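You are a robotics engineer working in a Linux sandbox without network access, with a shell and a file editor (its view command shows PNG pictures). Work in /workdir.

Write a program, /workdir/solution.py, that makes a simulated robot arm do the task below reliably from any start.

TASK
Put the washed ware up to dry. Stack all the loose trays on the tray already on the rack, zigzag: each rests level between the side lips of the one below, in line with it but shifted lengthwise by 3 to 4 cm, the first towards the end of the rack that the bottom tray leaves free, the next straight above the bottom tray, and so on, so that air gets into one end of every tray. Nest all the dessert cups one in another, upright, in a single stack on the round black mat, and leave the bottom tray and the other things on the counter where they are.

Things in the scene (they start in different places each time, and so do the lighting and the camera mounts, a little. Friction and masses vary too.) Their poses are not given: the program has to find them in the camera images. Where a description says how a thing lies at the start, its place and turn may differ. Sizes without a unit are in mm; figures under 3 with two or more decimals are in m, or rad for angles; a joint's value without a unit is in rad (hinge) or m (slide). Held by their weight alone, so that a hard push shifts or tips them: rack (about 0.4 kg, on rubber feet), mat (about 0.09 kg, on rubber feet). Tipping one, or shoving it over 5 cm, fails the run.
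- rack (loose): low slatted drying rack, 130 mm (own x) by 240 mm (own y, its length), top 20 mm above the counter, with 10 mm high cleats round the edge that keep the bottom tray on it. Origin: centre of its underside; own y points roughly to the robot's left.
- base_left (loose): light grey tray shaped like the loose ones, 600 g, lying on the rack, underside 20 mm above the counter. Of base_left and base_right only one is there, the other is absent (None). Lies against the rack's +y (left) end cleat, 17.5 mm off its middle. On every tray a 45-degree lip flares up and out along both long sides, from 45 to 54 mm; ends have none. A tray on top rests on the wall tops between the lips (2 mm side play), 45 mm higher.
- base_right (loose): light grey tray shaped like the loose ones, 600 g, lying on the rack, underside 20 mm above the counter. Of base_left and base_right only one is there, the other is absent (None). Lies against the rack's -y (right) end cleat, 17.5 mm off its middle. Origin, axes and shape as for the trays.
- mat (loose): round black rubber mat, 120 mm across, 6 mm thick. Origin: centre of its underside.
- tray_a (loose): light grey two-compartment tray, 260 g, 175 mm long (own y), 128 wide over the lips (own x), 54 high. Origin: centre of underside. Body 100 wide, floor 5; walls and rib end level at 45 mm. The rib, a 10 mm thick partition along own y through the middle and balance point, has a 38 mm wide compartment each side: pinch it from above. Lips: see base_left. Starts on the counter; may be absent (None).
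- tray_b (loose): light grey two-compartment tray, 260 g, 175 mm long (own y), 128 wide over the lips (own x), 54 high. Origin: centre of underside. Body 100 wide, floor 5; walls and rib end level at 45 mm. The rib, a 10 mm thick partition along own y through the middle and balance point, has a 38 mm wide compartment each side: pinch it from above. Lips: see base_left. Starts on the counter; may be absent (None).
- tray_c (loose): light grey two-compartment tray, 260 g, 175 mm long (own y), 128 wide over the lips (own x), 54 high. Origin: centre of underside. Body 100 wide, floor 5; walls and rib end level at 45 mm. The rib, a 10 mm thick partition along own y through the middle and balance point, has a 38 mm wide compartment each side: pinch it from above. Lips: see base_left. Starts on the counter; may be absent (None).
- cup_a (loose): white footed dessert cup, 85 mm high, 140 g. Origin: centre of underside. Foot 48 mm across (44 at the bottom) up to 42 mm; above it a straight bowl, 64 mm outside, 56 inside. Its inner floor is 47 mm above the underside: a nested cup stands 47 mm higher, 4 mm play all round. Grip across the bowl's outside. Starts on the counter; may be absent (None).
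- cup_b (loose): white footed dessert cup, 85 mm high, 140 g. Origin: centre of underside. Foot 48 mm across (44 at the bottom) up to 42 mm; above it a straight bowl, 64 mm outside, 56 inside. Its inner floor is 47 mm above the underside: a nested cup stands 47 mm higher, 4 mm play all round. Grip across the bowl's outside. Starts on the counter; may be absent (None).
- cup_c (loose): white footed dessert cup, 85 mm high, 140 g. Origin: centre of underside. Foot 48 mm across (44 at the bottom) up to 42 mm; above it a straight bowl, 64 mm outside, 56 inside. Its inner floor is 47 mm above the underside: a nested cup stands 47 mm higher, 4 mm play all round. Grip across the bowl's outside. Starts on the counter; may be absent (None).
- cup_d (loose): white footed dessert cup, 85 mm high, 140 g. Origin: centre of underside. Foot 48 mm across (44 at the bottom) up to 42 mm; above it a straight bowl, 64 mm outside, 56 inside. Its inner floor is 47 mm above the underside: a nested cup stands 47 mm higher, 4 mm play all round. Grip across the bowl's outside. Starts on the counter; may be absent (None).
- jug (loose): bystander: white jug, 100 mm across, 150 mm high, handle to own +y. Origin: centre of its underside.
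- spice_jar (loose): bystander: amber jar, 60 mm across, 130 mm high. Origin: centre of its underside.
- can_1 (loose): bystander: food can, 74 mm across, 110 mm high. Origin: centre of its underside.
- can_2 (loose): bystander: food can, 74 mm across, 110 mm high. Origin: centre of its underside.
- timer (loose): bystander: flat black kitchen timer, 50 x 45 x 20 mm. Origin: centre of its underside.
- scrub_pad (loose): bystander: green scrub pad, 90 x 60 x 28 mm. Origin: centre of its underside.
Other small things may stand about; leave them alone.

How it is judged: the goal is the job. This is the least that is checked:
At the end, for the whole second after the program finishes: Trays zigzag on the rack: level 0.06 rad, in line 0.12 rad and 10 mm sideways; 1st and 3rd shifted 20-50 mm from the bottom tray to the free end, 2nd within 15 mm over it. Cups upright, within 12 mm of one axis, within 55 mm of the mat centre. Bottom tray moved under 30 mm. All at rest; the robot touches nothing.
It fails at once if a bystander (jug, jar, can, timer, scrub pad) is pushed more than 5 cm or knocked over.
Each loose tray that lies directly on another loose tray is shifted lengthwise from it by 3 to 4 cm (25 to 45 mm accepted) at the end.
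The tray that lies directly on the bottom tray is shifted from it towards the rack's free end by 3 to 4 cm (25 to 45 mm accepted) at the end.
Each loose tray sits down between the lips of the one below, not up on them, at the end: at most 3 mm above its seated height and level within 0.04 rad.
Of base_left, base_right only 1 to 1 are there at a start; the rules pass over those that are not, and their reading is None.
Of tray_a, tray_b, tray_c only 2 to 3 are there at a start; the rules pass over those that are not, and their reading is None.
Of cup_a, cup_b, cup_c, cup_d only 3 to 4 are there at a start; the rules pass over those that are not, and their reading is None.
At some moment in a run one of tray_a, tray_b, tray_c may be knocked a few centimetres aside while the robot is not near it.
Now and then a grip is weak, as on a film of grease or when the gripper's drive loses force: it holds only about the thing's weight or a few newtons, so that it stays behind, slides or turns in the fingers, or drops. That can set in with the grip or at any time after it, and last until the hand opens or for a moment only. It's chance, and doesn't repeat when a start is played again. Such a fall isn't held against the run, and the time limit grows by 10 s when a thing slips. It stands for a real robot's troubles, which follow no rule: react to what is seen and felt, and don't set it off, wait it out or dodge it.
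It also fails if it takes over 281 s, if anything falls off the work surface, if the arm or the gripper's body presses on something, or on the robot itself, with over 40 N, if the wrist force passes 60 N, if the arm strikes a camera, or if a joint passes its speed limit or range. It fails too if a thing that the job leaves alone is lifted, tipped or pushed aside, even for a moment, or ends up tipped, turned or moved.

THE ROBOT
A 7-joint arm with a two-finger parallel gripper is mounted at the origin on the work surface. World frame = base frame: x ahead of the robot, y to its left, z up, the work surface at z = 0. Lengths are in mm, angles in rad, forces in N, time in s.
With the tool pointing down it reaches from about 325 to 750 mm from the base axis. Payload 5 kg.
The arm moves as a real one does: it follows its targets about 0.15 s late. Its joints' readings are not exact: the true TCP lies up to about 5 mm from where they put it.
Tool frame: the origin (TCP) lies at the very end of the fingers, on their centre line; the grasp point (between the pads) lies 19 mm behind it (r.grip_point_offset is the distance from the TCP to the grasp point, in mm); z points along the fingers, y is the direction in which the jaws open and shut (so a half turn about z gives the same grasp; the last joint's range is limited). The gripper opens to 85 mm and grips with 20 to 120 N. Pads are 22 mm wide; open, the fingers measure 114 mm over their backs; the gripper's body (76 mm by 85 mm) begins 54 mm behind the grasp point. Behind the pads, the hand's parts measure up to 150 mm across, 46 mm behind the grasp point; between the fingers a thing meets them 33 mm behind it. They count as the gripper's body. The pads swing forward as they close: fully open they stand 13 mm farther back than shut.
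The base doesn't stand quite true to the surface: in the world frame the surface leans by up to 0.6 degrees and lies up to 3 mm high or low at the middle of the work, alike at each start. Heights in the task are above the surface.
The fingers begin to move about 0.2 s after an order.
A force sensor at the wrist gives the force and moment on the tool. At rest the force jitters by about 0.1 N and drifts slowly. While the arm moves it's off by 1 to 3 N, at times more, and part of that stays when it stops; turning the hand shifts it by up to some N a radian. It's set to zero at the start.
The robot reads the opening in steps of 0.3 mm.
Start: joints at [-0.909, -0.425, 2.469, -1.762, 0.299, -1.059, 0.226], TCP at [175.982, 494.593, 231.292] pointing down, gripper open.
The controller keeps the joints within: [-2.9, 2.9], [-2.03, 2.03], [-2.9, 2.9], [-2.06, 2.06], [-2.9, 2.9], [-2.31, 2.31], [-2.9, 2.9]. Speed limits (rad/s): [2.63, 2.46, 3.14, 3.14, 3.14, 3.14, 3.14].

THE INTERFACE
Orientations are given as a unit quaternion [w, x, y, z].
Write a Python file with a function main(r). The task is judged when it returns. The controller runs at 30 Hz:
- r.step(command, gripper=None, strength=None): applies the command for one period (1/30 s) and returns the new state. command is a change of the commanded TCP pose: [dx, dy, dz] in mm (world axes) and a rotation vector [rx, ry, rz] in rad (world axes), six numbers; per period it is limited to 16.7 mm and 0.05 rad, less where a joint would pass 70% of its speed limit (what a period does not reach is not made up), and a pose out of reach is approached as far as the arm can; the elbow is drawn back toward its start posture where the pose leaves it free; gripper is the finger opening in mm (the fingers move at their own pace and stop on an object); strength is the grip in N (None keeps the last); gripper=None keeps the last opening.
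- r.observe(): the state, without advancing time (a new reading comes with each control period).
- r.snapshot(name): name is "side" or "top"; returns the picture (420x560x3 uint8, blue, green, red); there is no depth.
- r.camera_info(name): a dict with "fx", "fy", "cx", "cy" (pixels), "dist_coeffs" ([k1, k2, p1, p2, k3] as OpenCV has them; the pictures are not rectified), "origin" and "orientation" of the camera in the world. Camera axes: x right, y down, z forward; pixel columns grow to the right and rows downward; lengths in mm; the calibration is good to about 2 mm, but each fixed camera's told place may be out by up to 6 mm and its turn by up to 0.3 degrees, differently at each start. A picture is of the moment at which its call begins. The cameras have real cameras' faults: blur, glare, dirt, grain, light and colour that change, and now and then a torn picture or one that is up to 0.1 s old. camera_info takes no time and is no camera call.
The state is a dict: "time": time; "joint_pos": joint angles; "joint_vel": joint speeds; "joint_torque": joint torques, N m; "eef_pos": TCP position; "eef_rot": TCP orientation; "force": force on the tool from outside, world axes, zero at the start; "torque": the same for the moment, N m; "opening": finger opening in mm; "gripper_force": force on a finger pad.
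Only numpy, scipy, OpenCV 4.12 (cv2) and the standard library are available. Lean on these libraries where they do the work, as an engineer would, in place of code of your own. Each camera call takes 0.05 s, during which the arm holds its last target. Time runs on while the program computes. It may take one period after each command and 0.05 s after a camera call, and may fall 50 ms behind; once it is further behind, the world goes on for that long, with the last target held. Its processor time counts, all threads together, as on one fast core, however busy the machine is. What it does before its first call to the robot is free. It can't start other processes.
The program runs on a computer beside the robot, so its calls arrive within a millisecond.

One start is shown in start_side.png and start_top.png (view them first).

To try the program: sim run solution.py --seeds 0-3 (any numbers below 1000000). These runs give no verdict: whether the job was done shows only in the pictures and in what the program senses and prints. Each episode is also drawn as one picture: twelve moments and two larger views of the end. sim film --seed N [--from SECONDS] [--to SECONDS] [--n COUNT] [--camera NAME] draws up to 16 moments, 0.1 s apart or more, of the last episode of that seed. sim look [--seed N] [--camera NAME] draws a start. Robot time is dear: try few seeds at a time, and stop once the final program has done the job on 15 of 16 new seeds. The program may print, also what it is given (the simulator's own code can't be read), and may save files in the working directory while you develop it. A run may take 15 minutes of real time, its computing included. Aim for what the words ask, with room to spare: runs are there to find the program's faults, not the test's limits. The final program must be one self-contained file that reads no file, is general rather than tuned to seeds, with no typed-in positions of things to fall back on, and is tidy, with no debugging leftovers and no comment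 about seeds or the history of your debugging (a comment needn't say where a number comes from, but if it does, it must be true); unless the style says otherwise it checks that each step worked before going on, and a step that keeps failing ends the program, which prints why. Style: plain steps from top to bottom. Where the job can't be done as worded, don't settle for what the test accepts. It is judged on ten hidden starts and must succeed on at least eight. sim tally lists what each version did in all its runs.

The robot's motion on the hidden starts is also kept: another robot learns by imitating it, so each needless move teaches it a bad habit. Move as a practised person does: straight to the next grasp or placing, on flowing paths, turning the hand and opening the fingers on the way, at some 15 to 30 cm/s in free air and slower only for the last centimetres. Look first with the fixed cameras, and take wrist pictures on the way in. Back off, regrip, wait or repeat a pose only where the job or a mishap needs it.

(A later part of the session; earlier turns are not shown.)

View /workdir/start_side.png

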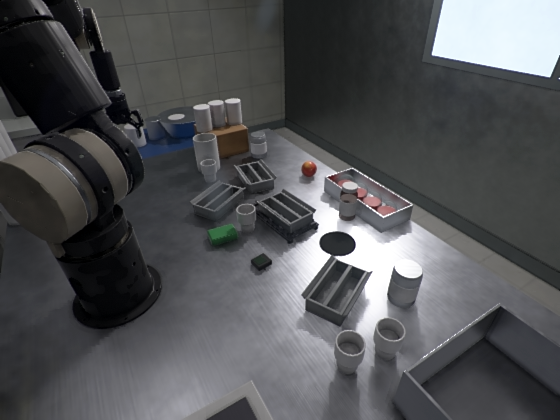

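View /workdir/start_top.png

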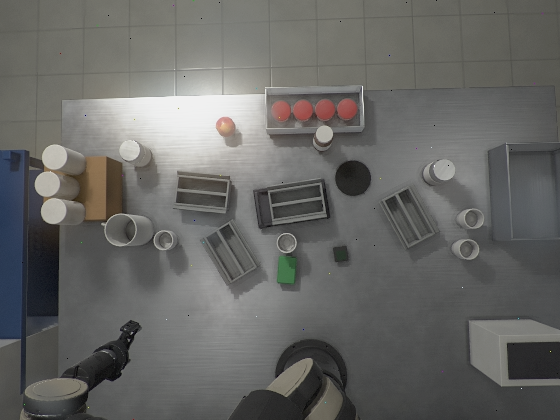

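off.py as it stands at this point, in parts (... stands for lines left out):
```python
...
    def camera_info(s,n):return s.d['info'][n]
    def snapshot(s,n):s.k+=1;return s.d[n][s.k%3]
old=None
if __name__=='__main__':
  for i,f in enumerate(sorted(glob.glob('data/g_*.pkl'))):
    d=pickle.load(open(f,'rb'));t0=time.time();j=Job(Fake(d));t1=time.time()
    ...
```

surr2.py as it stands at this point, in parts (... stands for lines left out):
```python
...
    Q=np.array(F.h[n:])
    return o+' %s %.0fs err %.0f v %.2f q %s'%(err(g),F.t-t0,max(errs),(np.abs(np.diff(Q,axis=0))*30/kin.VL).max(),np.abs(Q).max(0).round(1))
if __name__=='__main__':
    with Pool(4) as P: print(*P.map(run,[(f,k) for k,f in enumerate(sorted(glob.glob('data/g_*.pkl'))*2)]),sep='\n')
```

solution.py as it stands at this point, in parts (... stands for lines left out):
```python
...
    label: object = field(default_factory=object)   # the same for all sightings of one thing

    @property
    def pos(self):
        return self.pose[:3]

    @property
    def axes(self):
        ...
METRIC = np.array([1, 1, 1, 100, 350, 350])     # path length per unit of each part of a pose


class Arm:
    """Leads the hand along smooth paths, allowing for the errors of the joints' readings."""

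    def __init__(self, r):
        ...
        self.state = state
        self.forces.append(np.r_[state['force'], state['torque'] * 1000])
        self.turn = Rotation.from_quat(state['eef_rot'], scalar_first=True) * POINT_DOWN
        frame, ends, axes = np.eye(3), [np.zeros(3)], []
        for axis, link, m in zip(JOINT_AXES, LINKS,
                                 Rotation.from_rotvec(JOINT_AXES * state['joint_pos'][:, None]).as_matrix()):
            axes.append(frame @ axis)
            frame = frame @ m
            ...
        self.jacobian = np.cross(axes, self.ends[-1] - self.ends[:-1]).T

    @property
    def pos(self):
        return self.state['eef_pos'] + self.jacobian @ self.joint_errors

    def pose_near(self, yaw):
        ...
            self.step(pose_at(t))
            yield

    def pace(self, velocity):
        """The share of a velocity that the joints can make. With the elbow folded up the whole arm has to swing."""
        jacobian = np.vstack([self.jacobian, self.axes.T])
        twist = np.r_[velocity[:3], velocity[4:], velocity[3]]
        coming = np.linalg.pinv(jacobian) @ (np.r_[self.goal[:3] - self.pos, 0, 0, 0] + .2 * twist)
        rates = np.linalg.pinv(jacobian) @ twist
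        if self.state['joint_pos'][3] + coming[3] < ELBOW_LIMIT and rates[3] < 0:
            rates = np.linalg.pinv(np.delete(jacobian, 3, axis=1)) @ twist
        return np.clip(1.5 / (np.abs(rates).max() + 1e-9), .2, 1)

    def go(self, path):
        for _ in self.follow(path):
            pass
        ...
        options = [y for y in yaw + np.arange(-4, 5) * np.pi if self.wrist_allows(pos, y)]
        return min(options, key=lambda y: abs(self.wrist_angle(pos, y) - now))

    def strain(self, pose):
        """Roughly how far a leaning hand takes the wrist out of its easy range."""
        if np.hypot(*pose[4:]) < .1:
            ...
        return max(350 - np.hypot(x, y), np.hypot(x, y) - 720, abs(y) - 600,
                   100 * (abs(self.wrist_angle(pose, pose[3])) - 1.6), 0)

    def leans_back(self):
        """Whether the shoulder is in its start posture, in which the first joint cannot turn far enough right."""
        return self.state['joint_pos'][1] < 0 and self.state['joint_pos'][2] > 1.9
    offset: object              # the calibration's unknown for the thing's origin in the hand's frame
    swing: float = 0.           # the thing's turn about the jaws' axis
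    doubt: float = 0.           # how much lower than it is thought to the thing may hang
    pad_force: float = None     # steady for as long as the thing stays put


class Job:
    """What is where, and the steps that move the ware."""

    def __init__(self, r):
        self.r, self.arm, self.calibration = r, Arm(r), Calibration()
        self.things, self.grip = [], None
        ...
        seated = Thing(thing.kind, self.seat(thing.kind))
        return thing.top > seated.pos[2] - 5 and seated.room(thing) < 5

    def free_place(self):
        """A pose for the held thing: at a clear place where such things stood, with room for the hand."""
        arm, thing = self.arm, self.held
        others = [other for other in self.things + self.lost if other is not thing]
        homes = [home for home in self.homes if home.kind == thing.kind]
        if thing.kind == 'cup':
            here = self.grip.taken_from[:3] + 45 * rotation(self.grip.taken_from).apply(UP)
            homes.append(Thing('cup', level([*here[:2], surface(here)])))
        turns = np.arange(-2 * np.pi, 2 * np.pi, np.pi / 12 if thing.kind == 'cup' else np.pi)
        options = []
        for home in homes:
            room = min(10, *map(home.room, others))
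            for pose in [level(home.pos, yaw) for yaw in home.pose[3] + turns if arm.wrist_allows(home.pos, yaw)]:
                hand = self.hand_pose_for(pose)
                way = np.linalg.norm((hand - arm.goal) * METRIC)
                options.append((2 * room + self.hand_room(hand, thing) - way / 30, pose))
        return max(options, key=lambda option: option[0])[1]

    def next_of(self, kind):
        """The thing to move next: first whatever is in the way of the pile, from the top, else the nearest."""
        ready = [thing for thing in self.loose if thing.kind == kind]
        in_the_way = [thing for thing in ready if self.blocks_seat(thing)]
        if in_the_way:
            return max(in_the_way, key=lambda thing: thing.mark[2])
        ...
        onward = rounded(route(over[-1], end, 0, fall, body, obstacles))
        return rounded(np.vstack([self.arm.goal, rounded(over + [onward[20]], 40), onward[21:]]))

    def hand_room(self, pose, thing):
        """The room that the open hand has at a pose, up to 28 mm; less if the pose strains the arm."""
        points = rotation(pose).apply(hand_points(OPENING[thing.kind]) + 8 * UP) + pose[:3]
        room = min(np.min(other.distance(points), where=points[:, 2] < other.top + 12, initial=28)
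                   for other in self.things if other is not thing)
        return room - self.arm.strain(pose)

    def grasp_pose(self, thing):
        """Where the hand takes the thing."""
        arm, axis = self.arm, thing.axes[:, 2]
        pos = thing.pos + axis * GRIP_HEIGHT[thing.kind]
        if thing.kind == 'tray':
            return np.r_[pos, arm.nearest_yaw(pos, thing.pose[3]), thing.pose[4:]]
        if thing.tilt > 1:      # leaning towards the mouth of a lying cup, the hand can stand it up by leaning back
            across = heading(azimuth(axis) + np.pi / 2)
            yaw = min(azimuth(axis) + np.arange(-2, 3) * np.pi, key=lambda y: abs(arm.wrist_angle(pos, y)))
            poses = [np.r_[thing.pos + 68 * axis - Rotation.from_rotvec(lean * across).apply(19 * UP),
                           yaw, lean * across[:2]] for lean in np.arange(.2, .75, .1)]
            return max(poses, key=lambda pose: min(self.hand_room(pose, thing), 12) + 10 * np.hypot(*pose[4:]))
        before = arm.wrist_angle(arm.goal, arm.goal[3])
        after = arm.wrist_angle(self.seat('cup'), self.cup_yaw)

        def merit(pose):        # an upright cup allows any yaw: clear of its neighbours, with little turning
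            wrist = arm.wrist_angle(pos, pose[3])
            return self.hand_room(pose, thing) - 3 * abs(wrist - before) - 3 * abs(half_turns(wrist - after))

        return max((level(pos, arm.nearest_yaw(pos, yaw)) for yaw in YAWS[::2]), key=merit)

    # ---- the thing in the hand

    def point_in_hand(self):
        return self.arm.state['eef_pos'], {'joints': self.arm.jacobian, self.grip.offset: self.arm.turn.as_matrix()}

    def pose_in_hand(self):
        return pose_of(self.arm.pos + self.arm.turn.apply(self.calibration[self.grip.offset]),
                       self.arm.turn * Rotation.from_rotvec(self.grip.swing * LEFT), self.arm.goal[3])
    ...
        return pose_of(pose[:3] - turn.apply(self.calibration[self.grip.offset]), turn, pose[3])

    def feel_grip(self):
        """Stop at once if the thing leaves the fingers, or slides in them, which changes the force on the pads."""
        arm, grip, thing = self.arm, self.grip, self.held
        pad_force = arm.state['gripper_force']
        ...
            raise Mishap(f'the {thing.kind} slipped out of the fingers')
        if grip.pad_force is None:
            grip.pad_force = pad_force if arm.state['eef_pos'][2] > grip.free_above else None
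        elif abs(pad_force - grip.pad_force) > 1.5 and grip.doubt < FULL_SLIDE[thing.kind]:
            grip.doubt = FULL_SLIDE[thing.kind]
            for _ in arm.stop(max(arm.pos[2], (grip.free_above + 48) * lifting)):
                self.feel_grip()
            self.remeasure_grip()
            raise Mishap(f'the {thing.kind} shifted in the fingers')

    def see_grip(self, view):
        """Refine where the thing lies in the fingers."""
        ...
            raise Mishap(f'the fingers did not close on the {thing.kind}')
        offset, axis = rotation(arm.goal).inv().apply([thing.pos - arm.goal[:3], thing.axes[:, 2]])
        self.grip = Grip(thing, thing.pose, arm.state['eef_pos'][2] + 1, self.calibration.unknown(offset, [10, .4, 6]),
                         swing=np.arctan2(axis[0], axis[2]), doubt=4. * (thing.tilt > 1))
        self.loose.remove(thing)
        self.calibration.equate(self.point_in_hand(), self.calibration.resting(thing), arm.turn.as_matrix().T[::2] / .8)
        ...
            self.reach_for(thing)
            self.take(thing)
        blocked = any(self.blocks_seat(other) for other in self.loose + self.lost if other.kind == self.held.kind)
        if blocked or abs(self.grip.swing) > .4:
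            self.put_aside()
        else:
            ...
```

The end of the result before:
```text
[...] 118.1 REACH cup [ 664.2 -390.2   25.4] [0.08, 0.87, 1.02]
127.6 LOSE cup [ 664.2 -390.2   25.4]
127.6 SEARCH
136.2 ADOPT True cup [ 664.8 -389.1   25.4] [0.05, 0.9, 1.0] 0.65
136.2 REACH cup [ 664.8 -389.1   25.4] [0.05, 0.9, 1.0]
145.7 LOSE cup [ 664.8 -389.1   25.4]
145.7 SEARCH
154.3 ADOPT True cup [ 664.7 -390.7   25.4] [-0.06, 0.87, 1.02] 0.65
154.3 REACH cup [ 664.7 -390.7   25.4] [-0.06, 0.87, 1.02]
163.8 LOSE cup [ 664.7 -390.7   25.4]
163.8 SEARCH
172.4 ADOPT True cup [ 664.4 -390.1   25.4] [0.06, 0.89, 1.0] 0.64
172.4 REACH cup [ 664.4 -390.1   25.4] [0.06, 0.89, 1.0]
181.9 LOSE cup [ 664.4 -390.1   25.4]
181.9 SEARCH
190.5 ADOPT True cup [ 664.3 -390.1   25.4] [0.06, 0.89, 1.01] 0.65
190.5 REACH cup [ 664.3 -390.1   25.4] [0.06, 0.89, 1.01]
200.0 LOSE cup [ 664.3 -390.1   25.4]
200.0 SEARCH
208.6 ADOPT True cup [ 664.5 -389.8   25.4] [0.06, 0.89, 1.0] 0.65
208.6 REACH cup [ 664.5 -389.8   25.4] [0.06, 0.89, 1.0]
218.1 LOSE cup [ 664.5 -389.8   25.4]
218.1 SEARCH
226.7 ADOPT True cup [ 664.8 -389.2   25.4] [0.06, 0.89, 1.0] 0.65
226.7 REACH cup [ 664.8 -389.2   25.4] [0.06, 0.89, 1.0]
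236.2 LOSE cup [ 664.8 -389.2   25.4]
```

```bash
cd /workdir && python3 - <<'E'
import pickle,numpy as np
np.set_printoptions(suppress=True,precision=2,linewidth=200)
for tag,ts in(('138276',np.arange(24.5,36,1)),('136542',np.arange(39.5,47,.5))):
    log=pickle.load(open('data/r_%s.pk'%tag,'rb'))[0]
    for a in ts:
        s=min(log,key=lambda l:abs(l[2]['time']-a))[2];print(a,s['eef_pos'].round(),s['joint_pos'],s['force'].round())
E
sim film --seed 8 --from 28 --to 35.6 --n 6 --camera side; sim film --seed 9 --from 41 --to 46 --n 8 --camera side
```

```text
24.5 [ 619. -348.   55.] [-0.99  1.05  1.12 -1.25 -0.92 -1.37  0.96] [-0.  1. -0.]
25.5 [ 647. -320.  129.] [-0.9   1.04  1.27 -1.09 -1.01 -1.62  0.48] [ 1.  2. -1.]
26.5 [ 704. -239.   89.] [-0.54  1.33  1.6  -0.5  -1.6  -1.94 -0.75] [ 1.  4. -1.]
27.5 [ 695. -260.   36.] [-0.6   1.33  1.38 -0.69 -1.4  -1.8  -0.66] [0. 1. 0.]
28.5 [ 693. -262.   23.] [-0.59  1.33  1.29 -0.7  -1.33 -1.75 -0.65] [-0.  0. -1.]
29.5 [ 682. -265.  146.] [-0.65  1.1   1.26 -0.89 -1.19 -1.79 -0.42] [-0. -0. -2.]
30.5 [ 593. -299.  146.] [-0.72  0.74  0.92 -1.91 -1.38 -1.28  1.27] [-0.  1. -2.]
31.5 [ 541. -313.  112.] [-0.09  0.93  0.07 -2.06 -1.79 -1.11  2.89] [ 2.  3. -3.]
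32.5 [ 548. -330.   75.] [-0.37  1.04  0.4  -2.06 -1.9  -1.42  2.9 ] [ 0.  1. -2.]
33.5 [ 555. -332.   79.] [-0.4   1.04  0.43 -2.06 -1.93 -1.45  2.9 ] [ 1.  1. -2.]
34.5 [ 552. -329.   73.] [-0.4   1.06  0.44 -2.05 -1.92 -1.46  2.89] [-2.  5. 44.]
35.5 [ 551. -323.   78.] [-0.37  1.04  0.42 -2.06 -1.89 -1.44  2.9 ] [ 0.  1. -2.]
39.5 [ 625. -346.   22.] [-0.81  1.39  1.56 -0.56 -1.41 -1.91  0.33] [-1. -0. -1.]
40.0 [ 626. -345.   23.] [-0.8   1.39  1.54 -0.54 -1.39 -1.9   0.32] [-0. -1. -2.]
40.5 [ 628. -340.   65.] [-0.8   1.37  1.71 -0.51 -1.52 -2.    0.29] [-1.  0. -1.]
41.0 [ 621. -343.   82.] [-0.88  1.31  1.6  -0.69 -1.33 -1.96  0.39] [-1. -1. -2.]
41.5 [ 613. -324.   91.] [-1.03  1.22  1.54 -1.01 -1.1  -1.82  0.48] [-0. -1. -2.]
42.0 [ 579. -271.  114.] [-1.36  1.09  1.62 -1.56 -0.83 -1.47  0.4 ] [-0. -0. -2.]
42.5 [ 535. -193.  134.] [-1.7   1.04  1.76 -2.03 -0.63 -1.01  0.07] [-0. -1. -2.]
43.0 [ 506. -153.  132.] [-1.56  0.68  1.24 -2.06  0.17 -0.63 -0.97] [ 0. -0. -1.]
43.5 [ 477. -101.  123.] [-1.38  0.7   0.75 -2.06  0.85 -0.71 -2.06] [-1. -1. -1.]
44.0 [462. -70.  83.] [-1.34  0.91  0.59 -2.06  1.03 -0.75 -2.57] [ 0. -1. -2.]
44.5 [458. -63.  70.] [-1.36  0.98  0.59 -2.06  1.04 -0.74 -2.69] [-0. -1. -1.]
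45.0 [456. -61.  66.] [-1.37  1.    0.59 -2.06  1.03 -0.74 -2.72] [-0. -1. -1.]
45.5 [455. -59.  64.] [-1.37  1.01  0.58 -2.06  1.04 -0.74 -2.74] [-0. -1. -0.]
46.0 [455. -58.  65.] [-1.37  1.01  0.58 -2.06  1.04 -0.75 -2.74] [-0. -1. -0.]
46.5 [455. -58.  69.] [-1.36  1.    0.57 -2.06  1.05 -0.76 -2.74] [-1. -0. -1.]
picture: /workdir/pics/part_13_8.png
picture: /workdir/pics/part_14_9.png
```

View /workdir/pics/part_14_9.png

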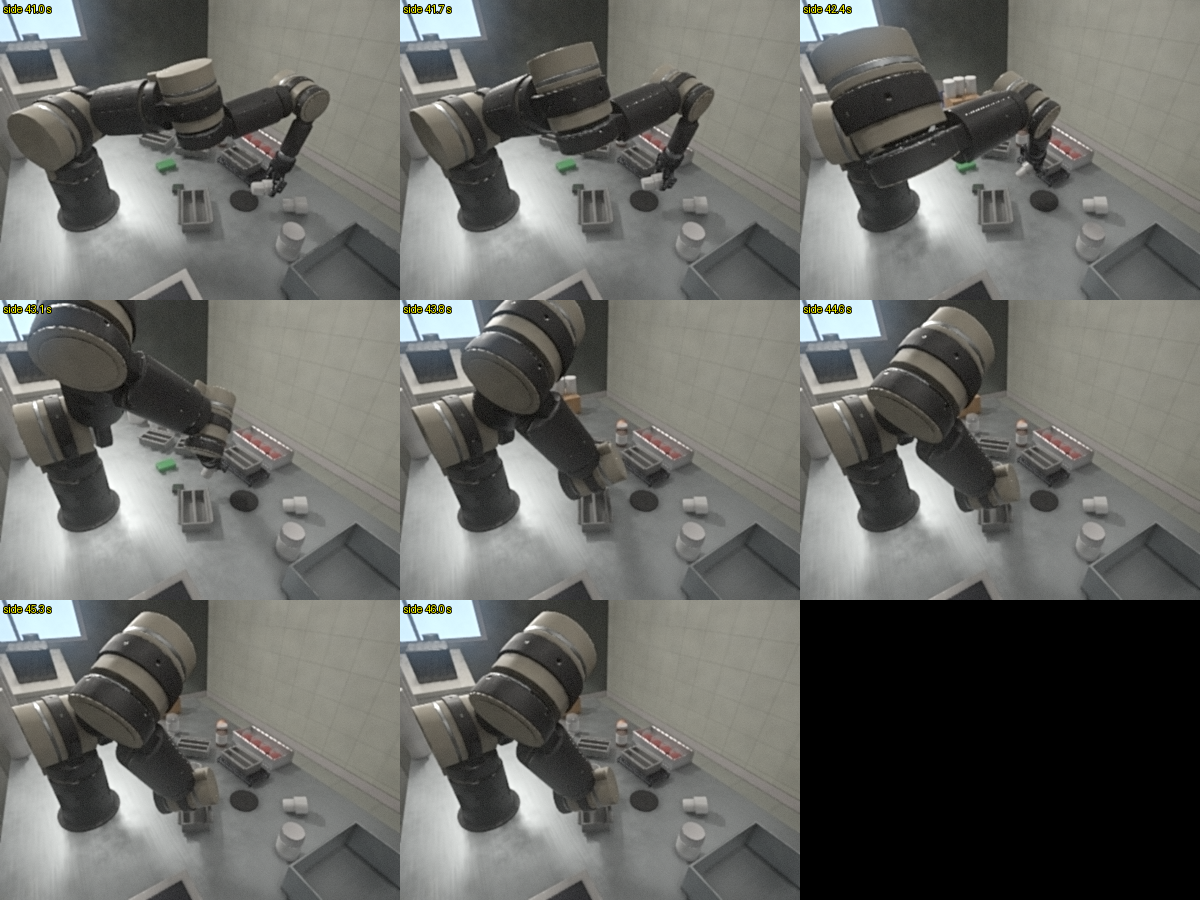

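```bash
cd /workdir && python3 - <<'E'
s=open('solution.py').read()
def rep(a,b,n=1):
    global s
    assert s.count(a)==n,(a,s.count(a)); s=s.replace(a,b)
def between(a,b,new):
    global s
    i=s.index(a);j=s.index(b,i);s=s[:i]+new+s[j:]
rep('''class Arm:
''','''def kinematics(joints):
    """The ends of the links, and the Jacobian of the hand's place and turn."""
    frame, ends, axes = np.eye(3), [np.zeros(3)], []
    for axis, link, m in zip(JOINT_AXES, LINKS, Rotation.from_rotvec(JOINT_AXES * joints[:, None]).as_matrix()):
        axes.append(frame @ axis)
        frame = frame @ m
        ends.append(ends[-1] + frame @ link)
    ends = np.array(ends)
    return ends, np.c_[np.cross(axes, ends[-1] - ends[:-1]), axes].T


def joint_change(joints, twist, before=np.zeros(6)):
    """The joints' move for a small move of the hand, made after another. A folded elbow makes the arm swing instead."""
    jacobian = kinematics(joints)[1]
    inverse = np.linalg.pinv(jacobian)
    if joints[3] + inverse[3] @ before < ELBOW_LIMIT and inverse[3] @ twist < 0:
        inverse = np.linalg.pinv(jacobian * (np.arange(7) != 3))
    return inverse @ twist


class Arm:
''')
between("        frame, ends, axes = np.eye(3), [np.zeros(3)], []\n        for axis, link, m in zip(JOINT_AXES, LINKS,\n","    @property\n    def pos(self):\n        return self.state",'''        self.ends, jacobian = kinematics(state['joint_pos'])
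        self.jacobian = jacobian[:3]

''')
between("    def pace(self","    def go(self",'''    def pace(self, velocity):
        """The share of a velocity that the joints can make."""
        twist = np.r_[velocity[:3], velocity[4:], velocity[3]]
        rates = joint_change(self.state['joint_pos'], twist, np.r_[self.goal[:3] - self.pos, 0, 0, 0] + .2 * twist)
        return np.clip(1.5 / (np.abs(rates).max() + 1e-9), .2, 1)

''')
between("    def strain(self","    def leans_back(",'''    def can_lean(self, pose):
        """Whether elbow and wrist stay bent and off their limits all the way to a pose with a leaning hand."""
        joints, path = self.state['joint_pos'], np.linspace(self.goal, pose, 40)
        turns = rotation(path)
        for twist in np.c_[np.diff(path[:, :3], axis=0), (turns[1:] * turns[:-1].inv()).as_rotvec()]:
            joints = joints + joint_change(joints, twist)
            if (np.abs(joints[3:]) < [.35, 0, .45, 0]).any() or (np.abs(joints[4:]) > [2.1, 2.15, 2.3]).any():
                return False
        return True

''')
between("    def free_place(self","    def next_of(",'''    def free_place(self):
        """A pose for the held thing: at a clear place where such things stood, with room for the hand."""
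        arm, thing = self.arm, self.held
        others = [other for other in self.things + self.lost if other is not thing]
        homes = [home for home in self.homes if home.kind == thing.kind]
        if thing.kind == 'cup':
            here = Thing('cup', self.grip.taken_from).mark
            homes.append(Thing('cup', level([*here[:2], surface(here)])))
        turns = np.arange(-2 * np.pi, 2 * np.pi, np.pi / 12 if thing.kind == 'cup' else np.pi)
        options = []
        for home in homes:
            room = min(10, *map(home.room, others))
            for yaw in home.pose[3] + turns[arm.wrist_allows(home.pos, home.pose[3] + turns)]:
                hand = self.hand_pose_for(level(home.pos, yaw))
                way = np.linalg.norm((hand - arm.goal) * METRIC)
                options.append((2 * room + self.hand_room(hand, thing) - way / 30, hand, level(home.pos, yaw)))
        for _, hand, pose in sorted(options, key=lambda option: -option[0]):
            if not self.grip.leaning or arm.can_lean(hand):
                return pose
        raise Failure('there is no place to stand the cup up')

''')
between("    def hand_room(self","    # ---- the thing in the hand",'''    def hand_room(self, pose, thing):
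        """The room, up to 28 mm, that the open hand has at a pose."""
        points = rotation(pose).apply(hand_points(OPENING[thing.kind]) + 8 * UP) + pose[:3]
        return min(np.min(other.distance(points), where=points[:, 2] < other.top + 12, initial=28)
                   for other in self.things if other is not thing)

    def grasp_pose(self, thing):
        """Where the hand takes the thing. A cup allows any yaw: clear of its neighbours, with little turning."""
        arm, pos = self.arm, thing.pos + thing.axes[:, 2] * GRIP_HEIGHT[thing.kind]
        if thing.kind == 'tray':
            return np.r_[pos, arm.nearest_yaw(pos, thing.pose[3]), thing.pose[4:]]
        if thing.tilt:
            return self.leaning_grasp(thing)
        before = arm.wrist_angle(arm.goal, arm.goal[3])
        after = arm.wrist_angle(self.seat('cup'), self.cup_yaw)

        def merit(pose):
            wrist = arm.wrist_angle(pos, pose[3])
            return self.hand_room(pose, thing) - 3 * abs(wrist - before) - 3 * abs(half_turns(wrist - after))

        return max((level(pos, arm.nearest_yaw(pos, yaw)) for yaw in YAWS[::2]), key=merit)

    def leaning_grasp(self, cup):
        """Leaning towards the mouth of a lying cup, the hand can stand it up by leaning the other way."""
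        axis = cup.axes[:, 2]
        across, yaws = heading(azimuth(axis) + np.pi / 2), azimuth(axis) + np.arange(-2, 3) * np.pi
        poses = [np.r_[cup.pos + 68 * axis - Rotation.from_rotvec(lean * across).apply(19 * UP), yaw, lean * across[:2]]
                 for yaw in yaws[self.arm.wrist_allows(cup.pos, yaws)] for lean in np.arange(.1, .75, .1)]
        for pose in sorted(poses, key=lambda p: -min(self.hand_room(p, cup), 12) - 10 * np.hypot(*p[4:])):
            if self.arm.can_lean(pose):
                return pose
        raise Failure('a cup has rolled out of reach')

''')
rep('''    pad_force: float = None     # steady for as long as the thing stays put
''','''    pad_force: float = None     # steady for as long as the thing stays put

    @property
    def leaning(self):
        """Whether the hand has to lean too far to set the thing on its pile."""
        return abs(self.swing) > .4
''')
rep("if blocked or abs(self.grip.swing) > .4:","if blocked or self.grip.leaning:")
rep("doubt=4. * (thing.tilt > 1))","doubt=6. * (thing.tilt > 1))")
rep('''        elif abs(pad_force - grip.pad_force) > 1.5 and grip.doubt < FULL_SLIDE[thing.kind]:
''','''        elif pad_force < min(grip.pad_force, GRIP_FORCE) - 1.3 and grip.doubt < FULL_SLIDE[thing.kind]:
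''')
rep('''            raise Mishap(f'the {thing.kind} shifted in the fingers')
''','''            raise Mishap(f'the {thing.kind} slid in the fingers')
        elif abs(pad_force - grip.pad_force) > 1.5:
            grip.doubt = max(grip.doubt, 3.)
''')
rep("or slides in them, which changes the force on the pads.","or slides in them, which eases the force on the pads.")
open('solution.py','w').write(s)
d=open('surr2.py').read()
d=d.replace("if __name__","def safe(a):\n    try: return run(a)\n    except Failure as e: return str(e)\nif __name__").replace("P.map(run,","P.map(safe,").replace("*2)]","*3)]")
open('surr2.py','w').write(d)
E
OMP_NUM_THREADS=1 python3 surr2.py; OMP_NUM_THREADS=1 python3 off.py | cut -c1-14 | tr '\n' ' '
```

```text
a cup has rolled out of reach
r494 rel  2.2 lean 0.1 room   4 0mm 0.00 | swing -1.24 move 387 dyaw  1.9 room  28 0mm 0.00 0.07s| 0mm 0.00 14s err 2 v 0.52 q [1.8 1.6 1.6 2.1 1.8 2.1 1.7]
a cup has rolled out of reach
a cup has rolled out of reach
r582 rel  2.1 lean 0.7 room   0 0mm 0.00 | swing  0.64 move 333 dyaw -0.3 room  20 0mm 0.00 0.10s| 0mm 0.00 14s err 1 v 0.49 q [1.5 1.3 1.6 2.1 1.5 2.  2. ]
r642 rel -0.3 lean 0.1 room   9 0mm 0.00 | swing  1.24 move 690 dyaw  1.2 room  28 0mm 0.00 0.09s| 0mm 0.00 14s err 0 v 0.37 q [1.8 1.6 1.6 2.1 0.9 2.2 1.8]
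r403 rel  1.4 lean 0.7 room  28 0mm 0.00 | swing  0.64 move  16 dyaw  1.3 room  28 0mm 0.00 0.08s| 0mm 0.00 13s err 1 v 0.70 q [0.8 1.  1.6 2.1 1.  1.8 2.2]
there is no place to stand the cup up
r498 rel -1.8 lean 0.7 room  28 0mm 0.00 | swing -0.64 move   7 dyaw -2.5 room  28 0mm 0.00 0.08s| 0mm 0.00 13s err 6 v 0.52 q [0.6 1.  1.9 2.1 0.6 1.5 1.5]
a cup has rolled out of reach
r554 rel  1.7 lean 0.7 room  13 0mm 0.00 | swing  0.64 move  17 dyaw  1.2 room  28 0mm 0.00 0.09s| 0mm 0.00 14s err 1 v 0.50 q [1.9 1.3 1.6 2.1 1.3 2.1 2.3]
r439 rel  0.6 lean 0.7 room  16 0mm 0.00 | swing  0.64 move  17 dyaw  1.2 room  28 0mm 0.00 0.07s| 0mm 0.00 12s err 2 v 0.56 q [1.3 1.1 1.7 2.1 0.9 2.  1.7]
a cup has rolled out of reach
r584 rel -3.0 lean 0.1 room   2 0mm 0.00 | swing -1.24 move  95 dyaw  1.9 room  11 0mm 0.00 0.09s| 0mm 0.00 13s err 3 v 0.42 q [1.9 1.3 1.6 2.1 1.7 1.8 1.7]
r629 rel -0.5 lean 0.4 room  19 0mm 0.00 | swing  0.94 move  16 dyaw  1.5 room  19 0mm 0.00 0.10s| 0mm 0.00 12s err 6 v 0.70 q [1.1 1.4 1.7 2.  1.3 2.1 1. ]
r616 rel -0.1 lean 0.4 room  28 1mm 0.00 | swing  0.94 move  15 dyaw  1.8 room  28 0mm 0.00 0.07s| 0mm 0.00 12s err 10 v 0.70 q [1.9 1.5 1.7 1.8 1.5 2.2 1.6]
r586 rel  3.0 lean 0.1 room  28 0mm 0.00 | swing -1.24 move  18 dyaw -1.3 room  28 0mm 0.00 0.06s| 0mm 0.00 12s err 4 v 0.39 q [1.9 1.5 1.6 2.1 1.  1.6 2.1]
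r567 rel -1.6 lean 0.3 room  28 0mm 0.00 | swing -1.04 move  14 dyaw -2.9 room  28 0mm 0.00 0.06s| 0mm 0.00 13s err 0 v 0.35 q [1.8 1.3 1.7 1.9 0.8 1.6 2.3]
r691 rel  0.8 lean 0.3 room  28 2mm 0.00 | swing  1.04 move 485 dyaw -2.5 room  24 0mm 0.00 0.10s| 0mm 0.00 13s err 10 v 0.70 q [1.2 1.4 1.6 1.9 1.8 2.1 2.7]
r493 rel  1.5 lean 0.7 room  28 0mm 0.00 | swing  0.64 move  16 dyaw  1.4 room  28 0mm 0.00 0.09s| 0mm 0.00 14s err 1 v 0.65 q [1.4 1.2 1.7 2.1 1.2 1.9 2.2]
r437 rel -0.6 lean 0.1 room -14 0mm 0.00 | swing  1.24 move 477 dyaw  1.4 room  18 0mm 0.00 0.08s| 0mm 0.00 14s err 1 v 0.54 q [1.8 1.6 1.6 2.1 0.9 1.8 1.7]
r634 rel  1.2 lean 0.7 room  22 1mm 0.00 | swing  0.64 move  18 dyaw  1.0 room  28 0mm 0.00 0.09s| 0mm 0.00 12s err 11 v 0.70 q [1.5 1.5 1.6 1.9 1.8 2.2 1.9]
r427 rel -0.5 lean 0.1 room  -8 0mm 0.00 | swing  1.24 move 434 dyaw  1.6 room  28 0mm 0.00 0.09s| 0mm 0.00 14s err 2 v 0.51 q [1.8 1.6 1.6 2.1 0.8 2.1 1.8]
r439 rel  1.5 lean 0.7 room  28 0mm 0.00 | swing  0.64 move  16 dyaw  1.4 room  28 0mm 0.00 0.12s| 0mm 0.00 13s err 6 v 0.70 q [1.4 1.1 1.6 2.1 1.1 1.8 2.5]
r499 rel  0.6 lean 0.2 room  10 0mm 0.00 | swing  1.14 move 349 dyaw  0.3 room  18 0mm 0.00 0.10s| 0mm 0.00 13s err 1 v 0.45 q [1.9 1.4 1.6 2.1 0.9 1.5 1.6]
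r448 rel -1.1 lean 0.7 room  28 0mm 0.00 | swing  0.64 move   6 dyaw  2.6 room  28 0mm 0.00 0.08s| 0mm 0.00 12s err 14 v 0.57 q [2.1 1.1 1.7 2.1 0.5 1.5 1.6]
there is no place to stand the cup up
a cup has rolled out of reach
r656 rel  1.1 lean 0.1 room  -8 0mm 0.00 | swing  1.24 move  17 dyaw -0.1 room  10 0mm 0.00 0.09s| 0mm 0.00 13s err 0 v 0.42 q [0.8 1.4 1.6 2.  1.  1.6 1.5]
r415 rel  0.1 lean 0.7 room -15 0mm 0.00 | swing  0.64 move 460 dyaw -2.0 room  28 0mm 0.00 0.08s| 0mm 0.00 12s err 0 v 0.32 q [1.2 1.2 1.6 1.8 1.4 2.  2.4]
r428 rel  1.6 lean 0.7 room   0 0mm 0.00 | swing  0.64 move 215 dyaw -3.1 room  28 0mm 0.00 0.07s| 0mm 0.00 15s err 1 v 0.57 q [1.5 1.  1.7 2.1 1.  1.4 2.4]
a cup has rolled out of reach
r448 rel -0.9 lean 0.3 room  15 0mm 0.00 | swing  1.04 move 443 dyaw  1.6 room  19 0mm 0.00 0.11s| 0mm 0.00 13s err 1 v 0.64 q [1.9 1.4 1.6 2.1 0.9 1.5 1.8]
r577 rel  1.8 lean 0.7 room   0 0mm 0.00 | swing  0.64 move 273 dyaw -0.6 room  28 0mm 0.00 0.10s| 0mm 0.00 12s err 1 v 0.62 q [1.5 1.2 1.6 2.1 1.4 1.7 1.5]
r473 rel -0.3 lean 0.7 room   4 0mm 0.00 | swing  0.64 move 573 dyaw  0.6 room  28 0mm 0.00 0.10s| 0mm 0.00 13s err 0 v 0.30 q [1.9 1.3 1.6 1.9 0.9 2.2 1.1]
r681 rel  3.1 lean 0.3 room  -0 0mm 0.00 | swing -1.04 move  17 dyaw -1.4 room  25 0mm 0.00 0.06s| 0mm 0.00 12s err 0 v 0.31 q [0.3 1.5 1.6 2.1 1.3 1.8 2.1]
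r474 rel -0.6 lean 0.7 room  28 0mm 0.00 | swing  0.64 move   5 dyaw  2.6 room  28 0mm 0.00 0.06s| 0mm 0.00 12s err 1 v 0.57 q [1.9 1.3 1.7 2.1 0.7 2.  1.7]
a cup has rolled out of reach
r680 rel  2.8 lean 0.3 room  10 0mm 0.00 | swing -1.04 move  35 dyaw  2.9 room  28 0mm 0.00 0.08s| 0mm 0.00 16s err 0 v 0.62 q [1.3 1.  1.6 2.1 2.  1.5 2.1]
r467 rel  0.4 lean 0.7 room   0 0mm 0.00 | swing  0.64 move   7 dyaw  2.5 room  28 0mm 0.00 0.06s| 0mm 0.00 12s err 1 v 0.70 q [1.7 1.3 1.7 2.1 1.  2.2 2.3]
r683 rel  1.8 lean 0.7 room  27 0mm 0.00 | swing  0.64 move  18 dyaw -0.9 room  28 0mm 0.00 0.11s| 0mm 0.00 12s err 0 v 0.39 q [1.9 1.2 1.6 2.  1.5 1.8 0.8]
r553 rel -1.2 lean 0.1 room   9 0mm 0.00 | swing -1.24 move 485 dyaw -1.3 room  28 0mm 0.00 0.07s| 0mm 0.00 14s err 1 v 0.44 q [1.3 1.6 1.8 2.  1.8 2.1 1.3]
r691 rel  1.2 lean 0.1 room  -5 0mm 0.00 | swing  1.24 move  17 dyaw  0.1 room   7 0mm 0.00 0.11s| 0mm 0.00 13s err 0 v 0.42 q [0.6 1.5 1.6 1.8 1.1 1.7 1.6]
r596 rel -2.4 lean 0.2 room  28 0mm 0.00 | swing -1.14 move  50 dyaw -2.2 room  28 0mm 0.00 0.08s| 0mm 0.00 12s err 5 v 0.42 q [1.9 1.4 1.6 2.1 0.9 1.4 2.2]
r449 rel  1.3 lean 0.1 room  -8 0mm 0.00 | swing  1.24 move 320 dyaw -0.1 room  10 0mm 0.00 0.09s| 0mm 0.00 14s err 3 v 0.45 q [1.7 1.6 1.7 2.1 0.9 1.9 1.8]
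r572 rel  1.6 lean 0.7 room   0 0mm 0.00 | swing  0.64 move  18 dyaw  1.0 room  28 0mm 0.00 0.10s| 0mm 0.00 12s err 0 v 0.41 q [0.7 1.3 1.6 1.9 1.3 2.  2.1]
r672 rel -0.8 lean 0.4 room  17 2mm 0.00 | swing  0.94 move  40 dyaw  2.0 room  28 0mm 0.00 0.07s| 0mm 0.00 12s err 14 v 0.70 q [1.9 1.5 1.9 1.9 1.4 2.1 1.2]
r540 rel -2.8 lean 0.1 room  -4 0mm 0.00 | swing -1.24 move 130 dyaw  1.3 room  28 0mm 0.00 0.06s| 0mm 0.00 12s err 3 v 0.48 q [1.9 1.4 1.7 2.1 1.6 2.  1.6]
r596 rel  0.1 lean 0.4 room  28 0mm 0.00 | swing  0.94 move  15 dyaw  1.8 room  28 0mm 0.00 0.08s| 0mm 0.00 12s err 1 v 0.47 q [1.2 1.4 1.7 1.8 1.2 2.1 1.8]
r680 rel -3.1 lean 0.3 room   0 0mm 0.00 | swing -1.04 move 510 dyaw  1.7 room  28 0mm 0.00 0.06s| 0mm 0.00 15s err 3 v 0.60 q [1.6 1.1 1.7 2.1 2.1 1.4 2.1]
there is no place to stand the cup up
r683 rel -1.3 lean 0.7 room  28 1mm 0.00 | swing -0.64 move 384 dyaw -3.4 room   1 46mm 0.02 0.07s| 0mm 0.00 34s err 49 v 0.45 q [1.9 1.5 2.  1.8 1.3 2.3 1.8]
r585 rel  0.0 lean 0.5 room   0 2mm 0.00 | swing  0.84 move 494 dyaw  0.4 room  25 0mm 0.00 0.09s| 0mm 0.00 14s err 18 v 0.70 q [2.  1.5 1.7 2.1 1.5 2.3 1.8]
r403 rel -1.4 lean 0.7 room  28 0mm 0.00 | swing  0.64 move   6 dyaw  2.6 room  28 0mm 0.00 0.08s| 0mm 0.00 13s err 1 v 0.53 q [0.9 0.9 1.7 2.1 0.6 1.5 2.2]
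there is no place to stand the cup up
r420 rel -1.0 lean 0.1 room -13 0mm 0.00 | swing  1.24 move  19 dyaw  2.3 room -12 0mm 0.00 0.09s| 0mm 0.00 14s err 1 v 0.53 q [1.7 1.3 1.6 2.1 0.5 1.4 2.6]
r618 rel -2.6 lean 0.2 room  28 0mm 0.00 | swing -1.14 move  17 dyaw -2.0 room  28 0mm 0.00 0.06s| 0mm 0.00 13s err 3 v 0.34 q [1.7 1.5 1.7 2.1 1.  1.7 2. ]
r605 rel  2.2 lean 0.7 room   0 0mm 0.00 | swing  0.64 move 466 dyaw -3.7 room  16 0mm 0.00 0.08s| 0mm 0.00 16s err 2 v 0.51 q [1.3 1.  1.7 2.1 1.6 1.5 2.3]
r685 rel -1.4 lean 0.7 room   4 0mm 0.00 | swing  0.64 move   6 dyaw  2.5 room  28 0mm 0.00 0.08s| 0mm 0.00 13s err 2 v 0.50 q [1.3 1.4 1.7 1.8 0.9 1.9 1.6]
r435 rel -1.8 lean 0.4 room  28 0mm 0.00 | swing -0.94 move  12 dyaw -2.5 room  28 0mm 0.00 0.06s| 0mm 0.00 13s err 8 v 0.63 q [2.  1.1 1.9 2.1 0.5 1.5 1.8]
0 0.28 0.02 tr 1 0.30 0.02 tr 2 0.30 0.02 tr 3 0.30 0.02 tr 4 0.30 0.02 tr 5 0.29 0.02 tr 6 0.30 0.02 tr 7 0.29 0.02 tr 8 0.29 0.02 tr 9 0.35 0.02 tr 10 0.28 0.02 t 11 0.28 0.02 t 12 0.28 0.02 t 13 0.30 0.02 t 14 0.29 0.02 t 15 0.31 0.02 t 16 0.34 0.02 t 17 0.30 0.02 t 18 0.30 0.02 t 19 0.31 0.02 t
```

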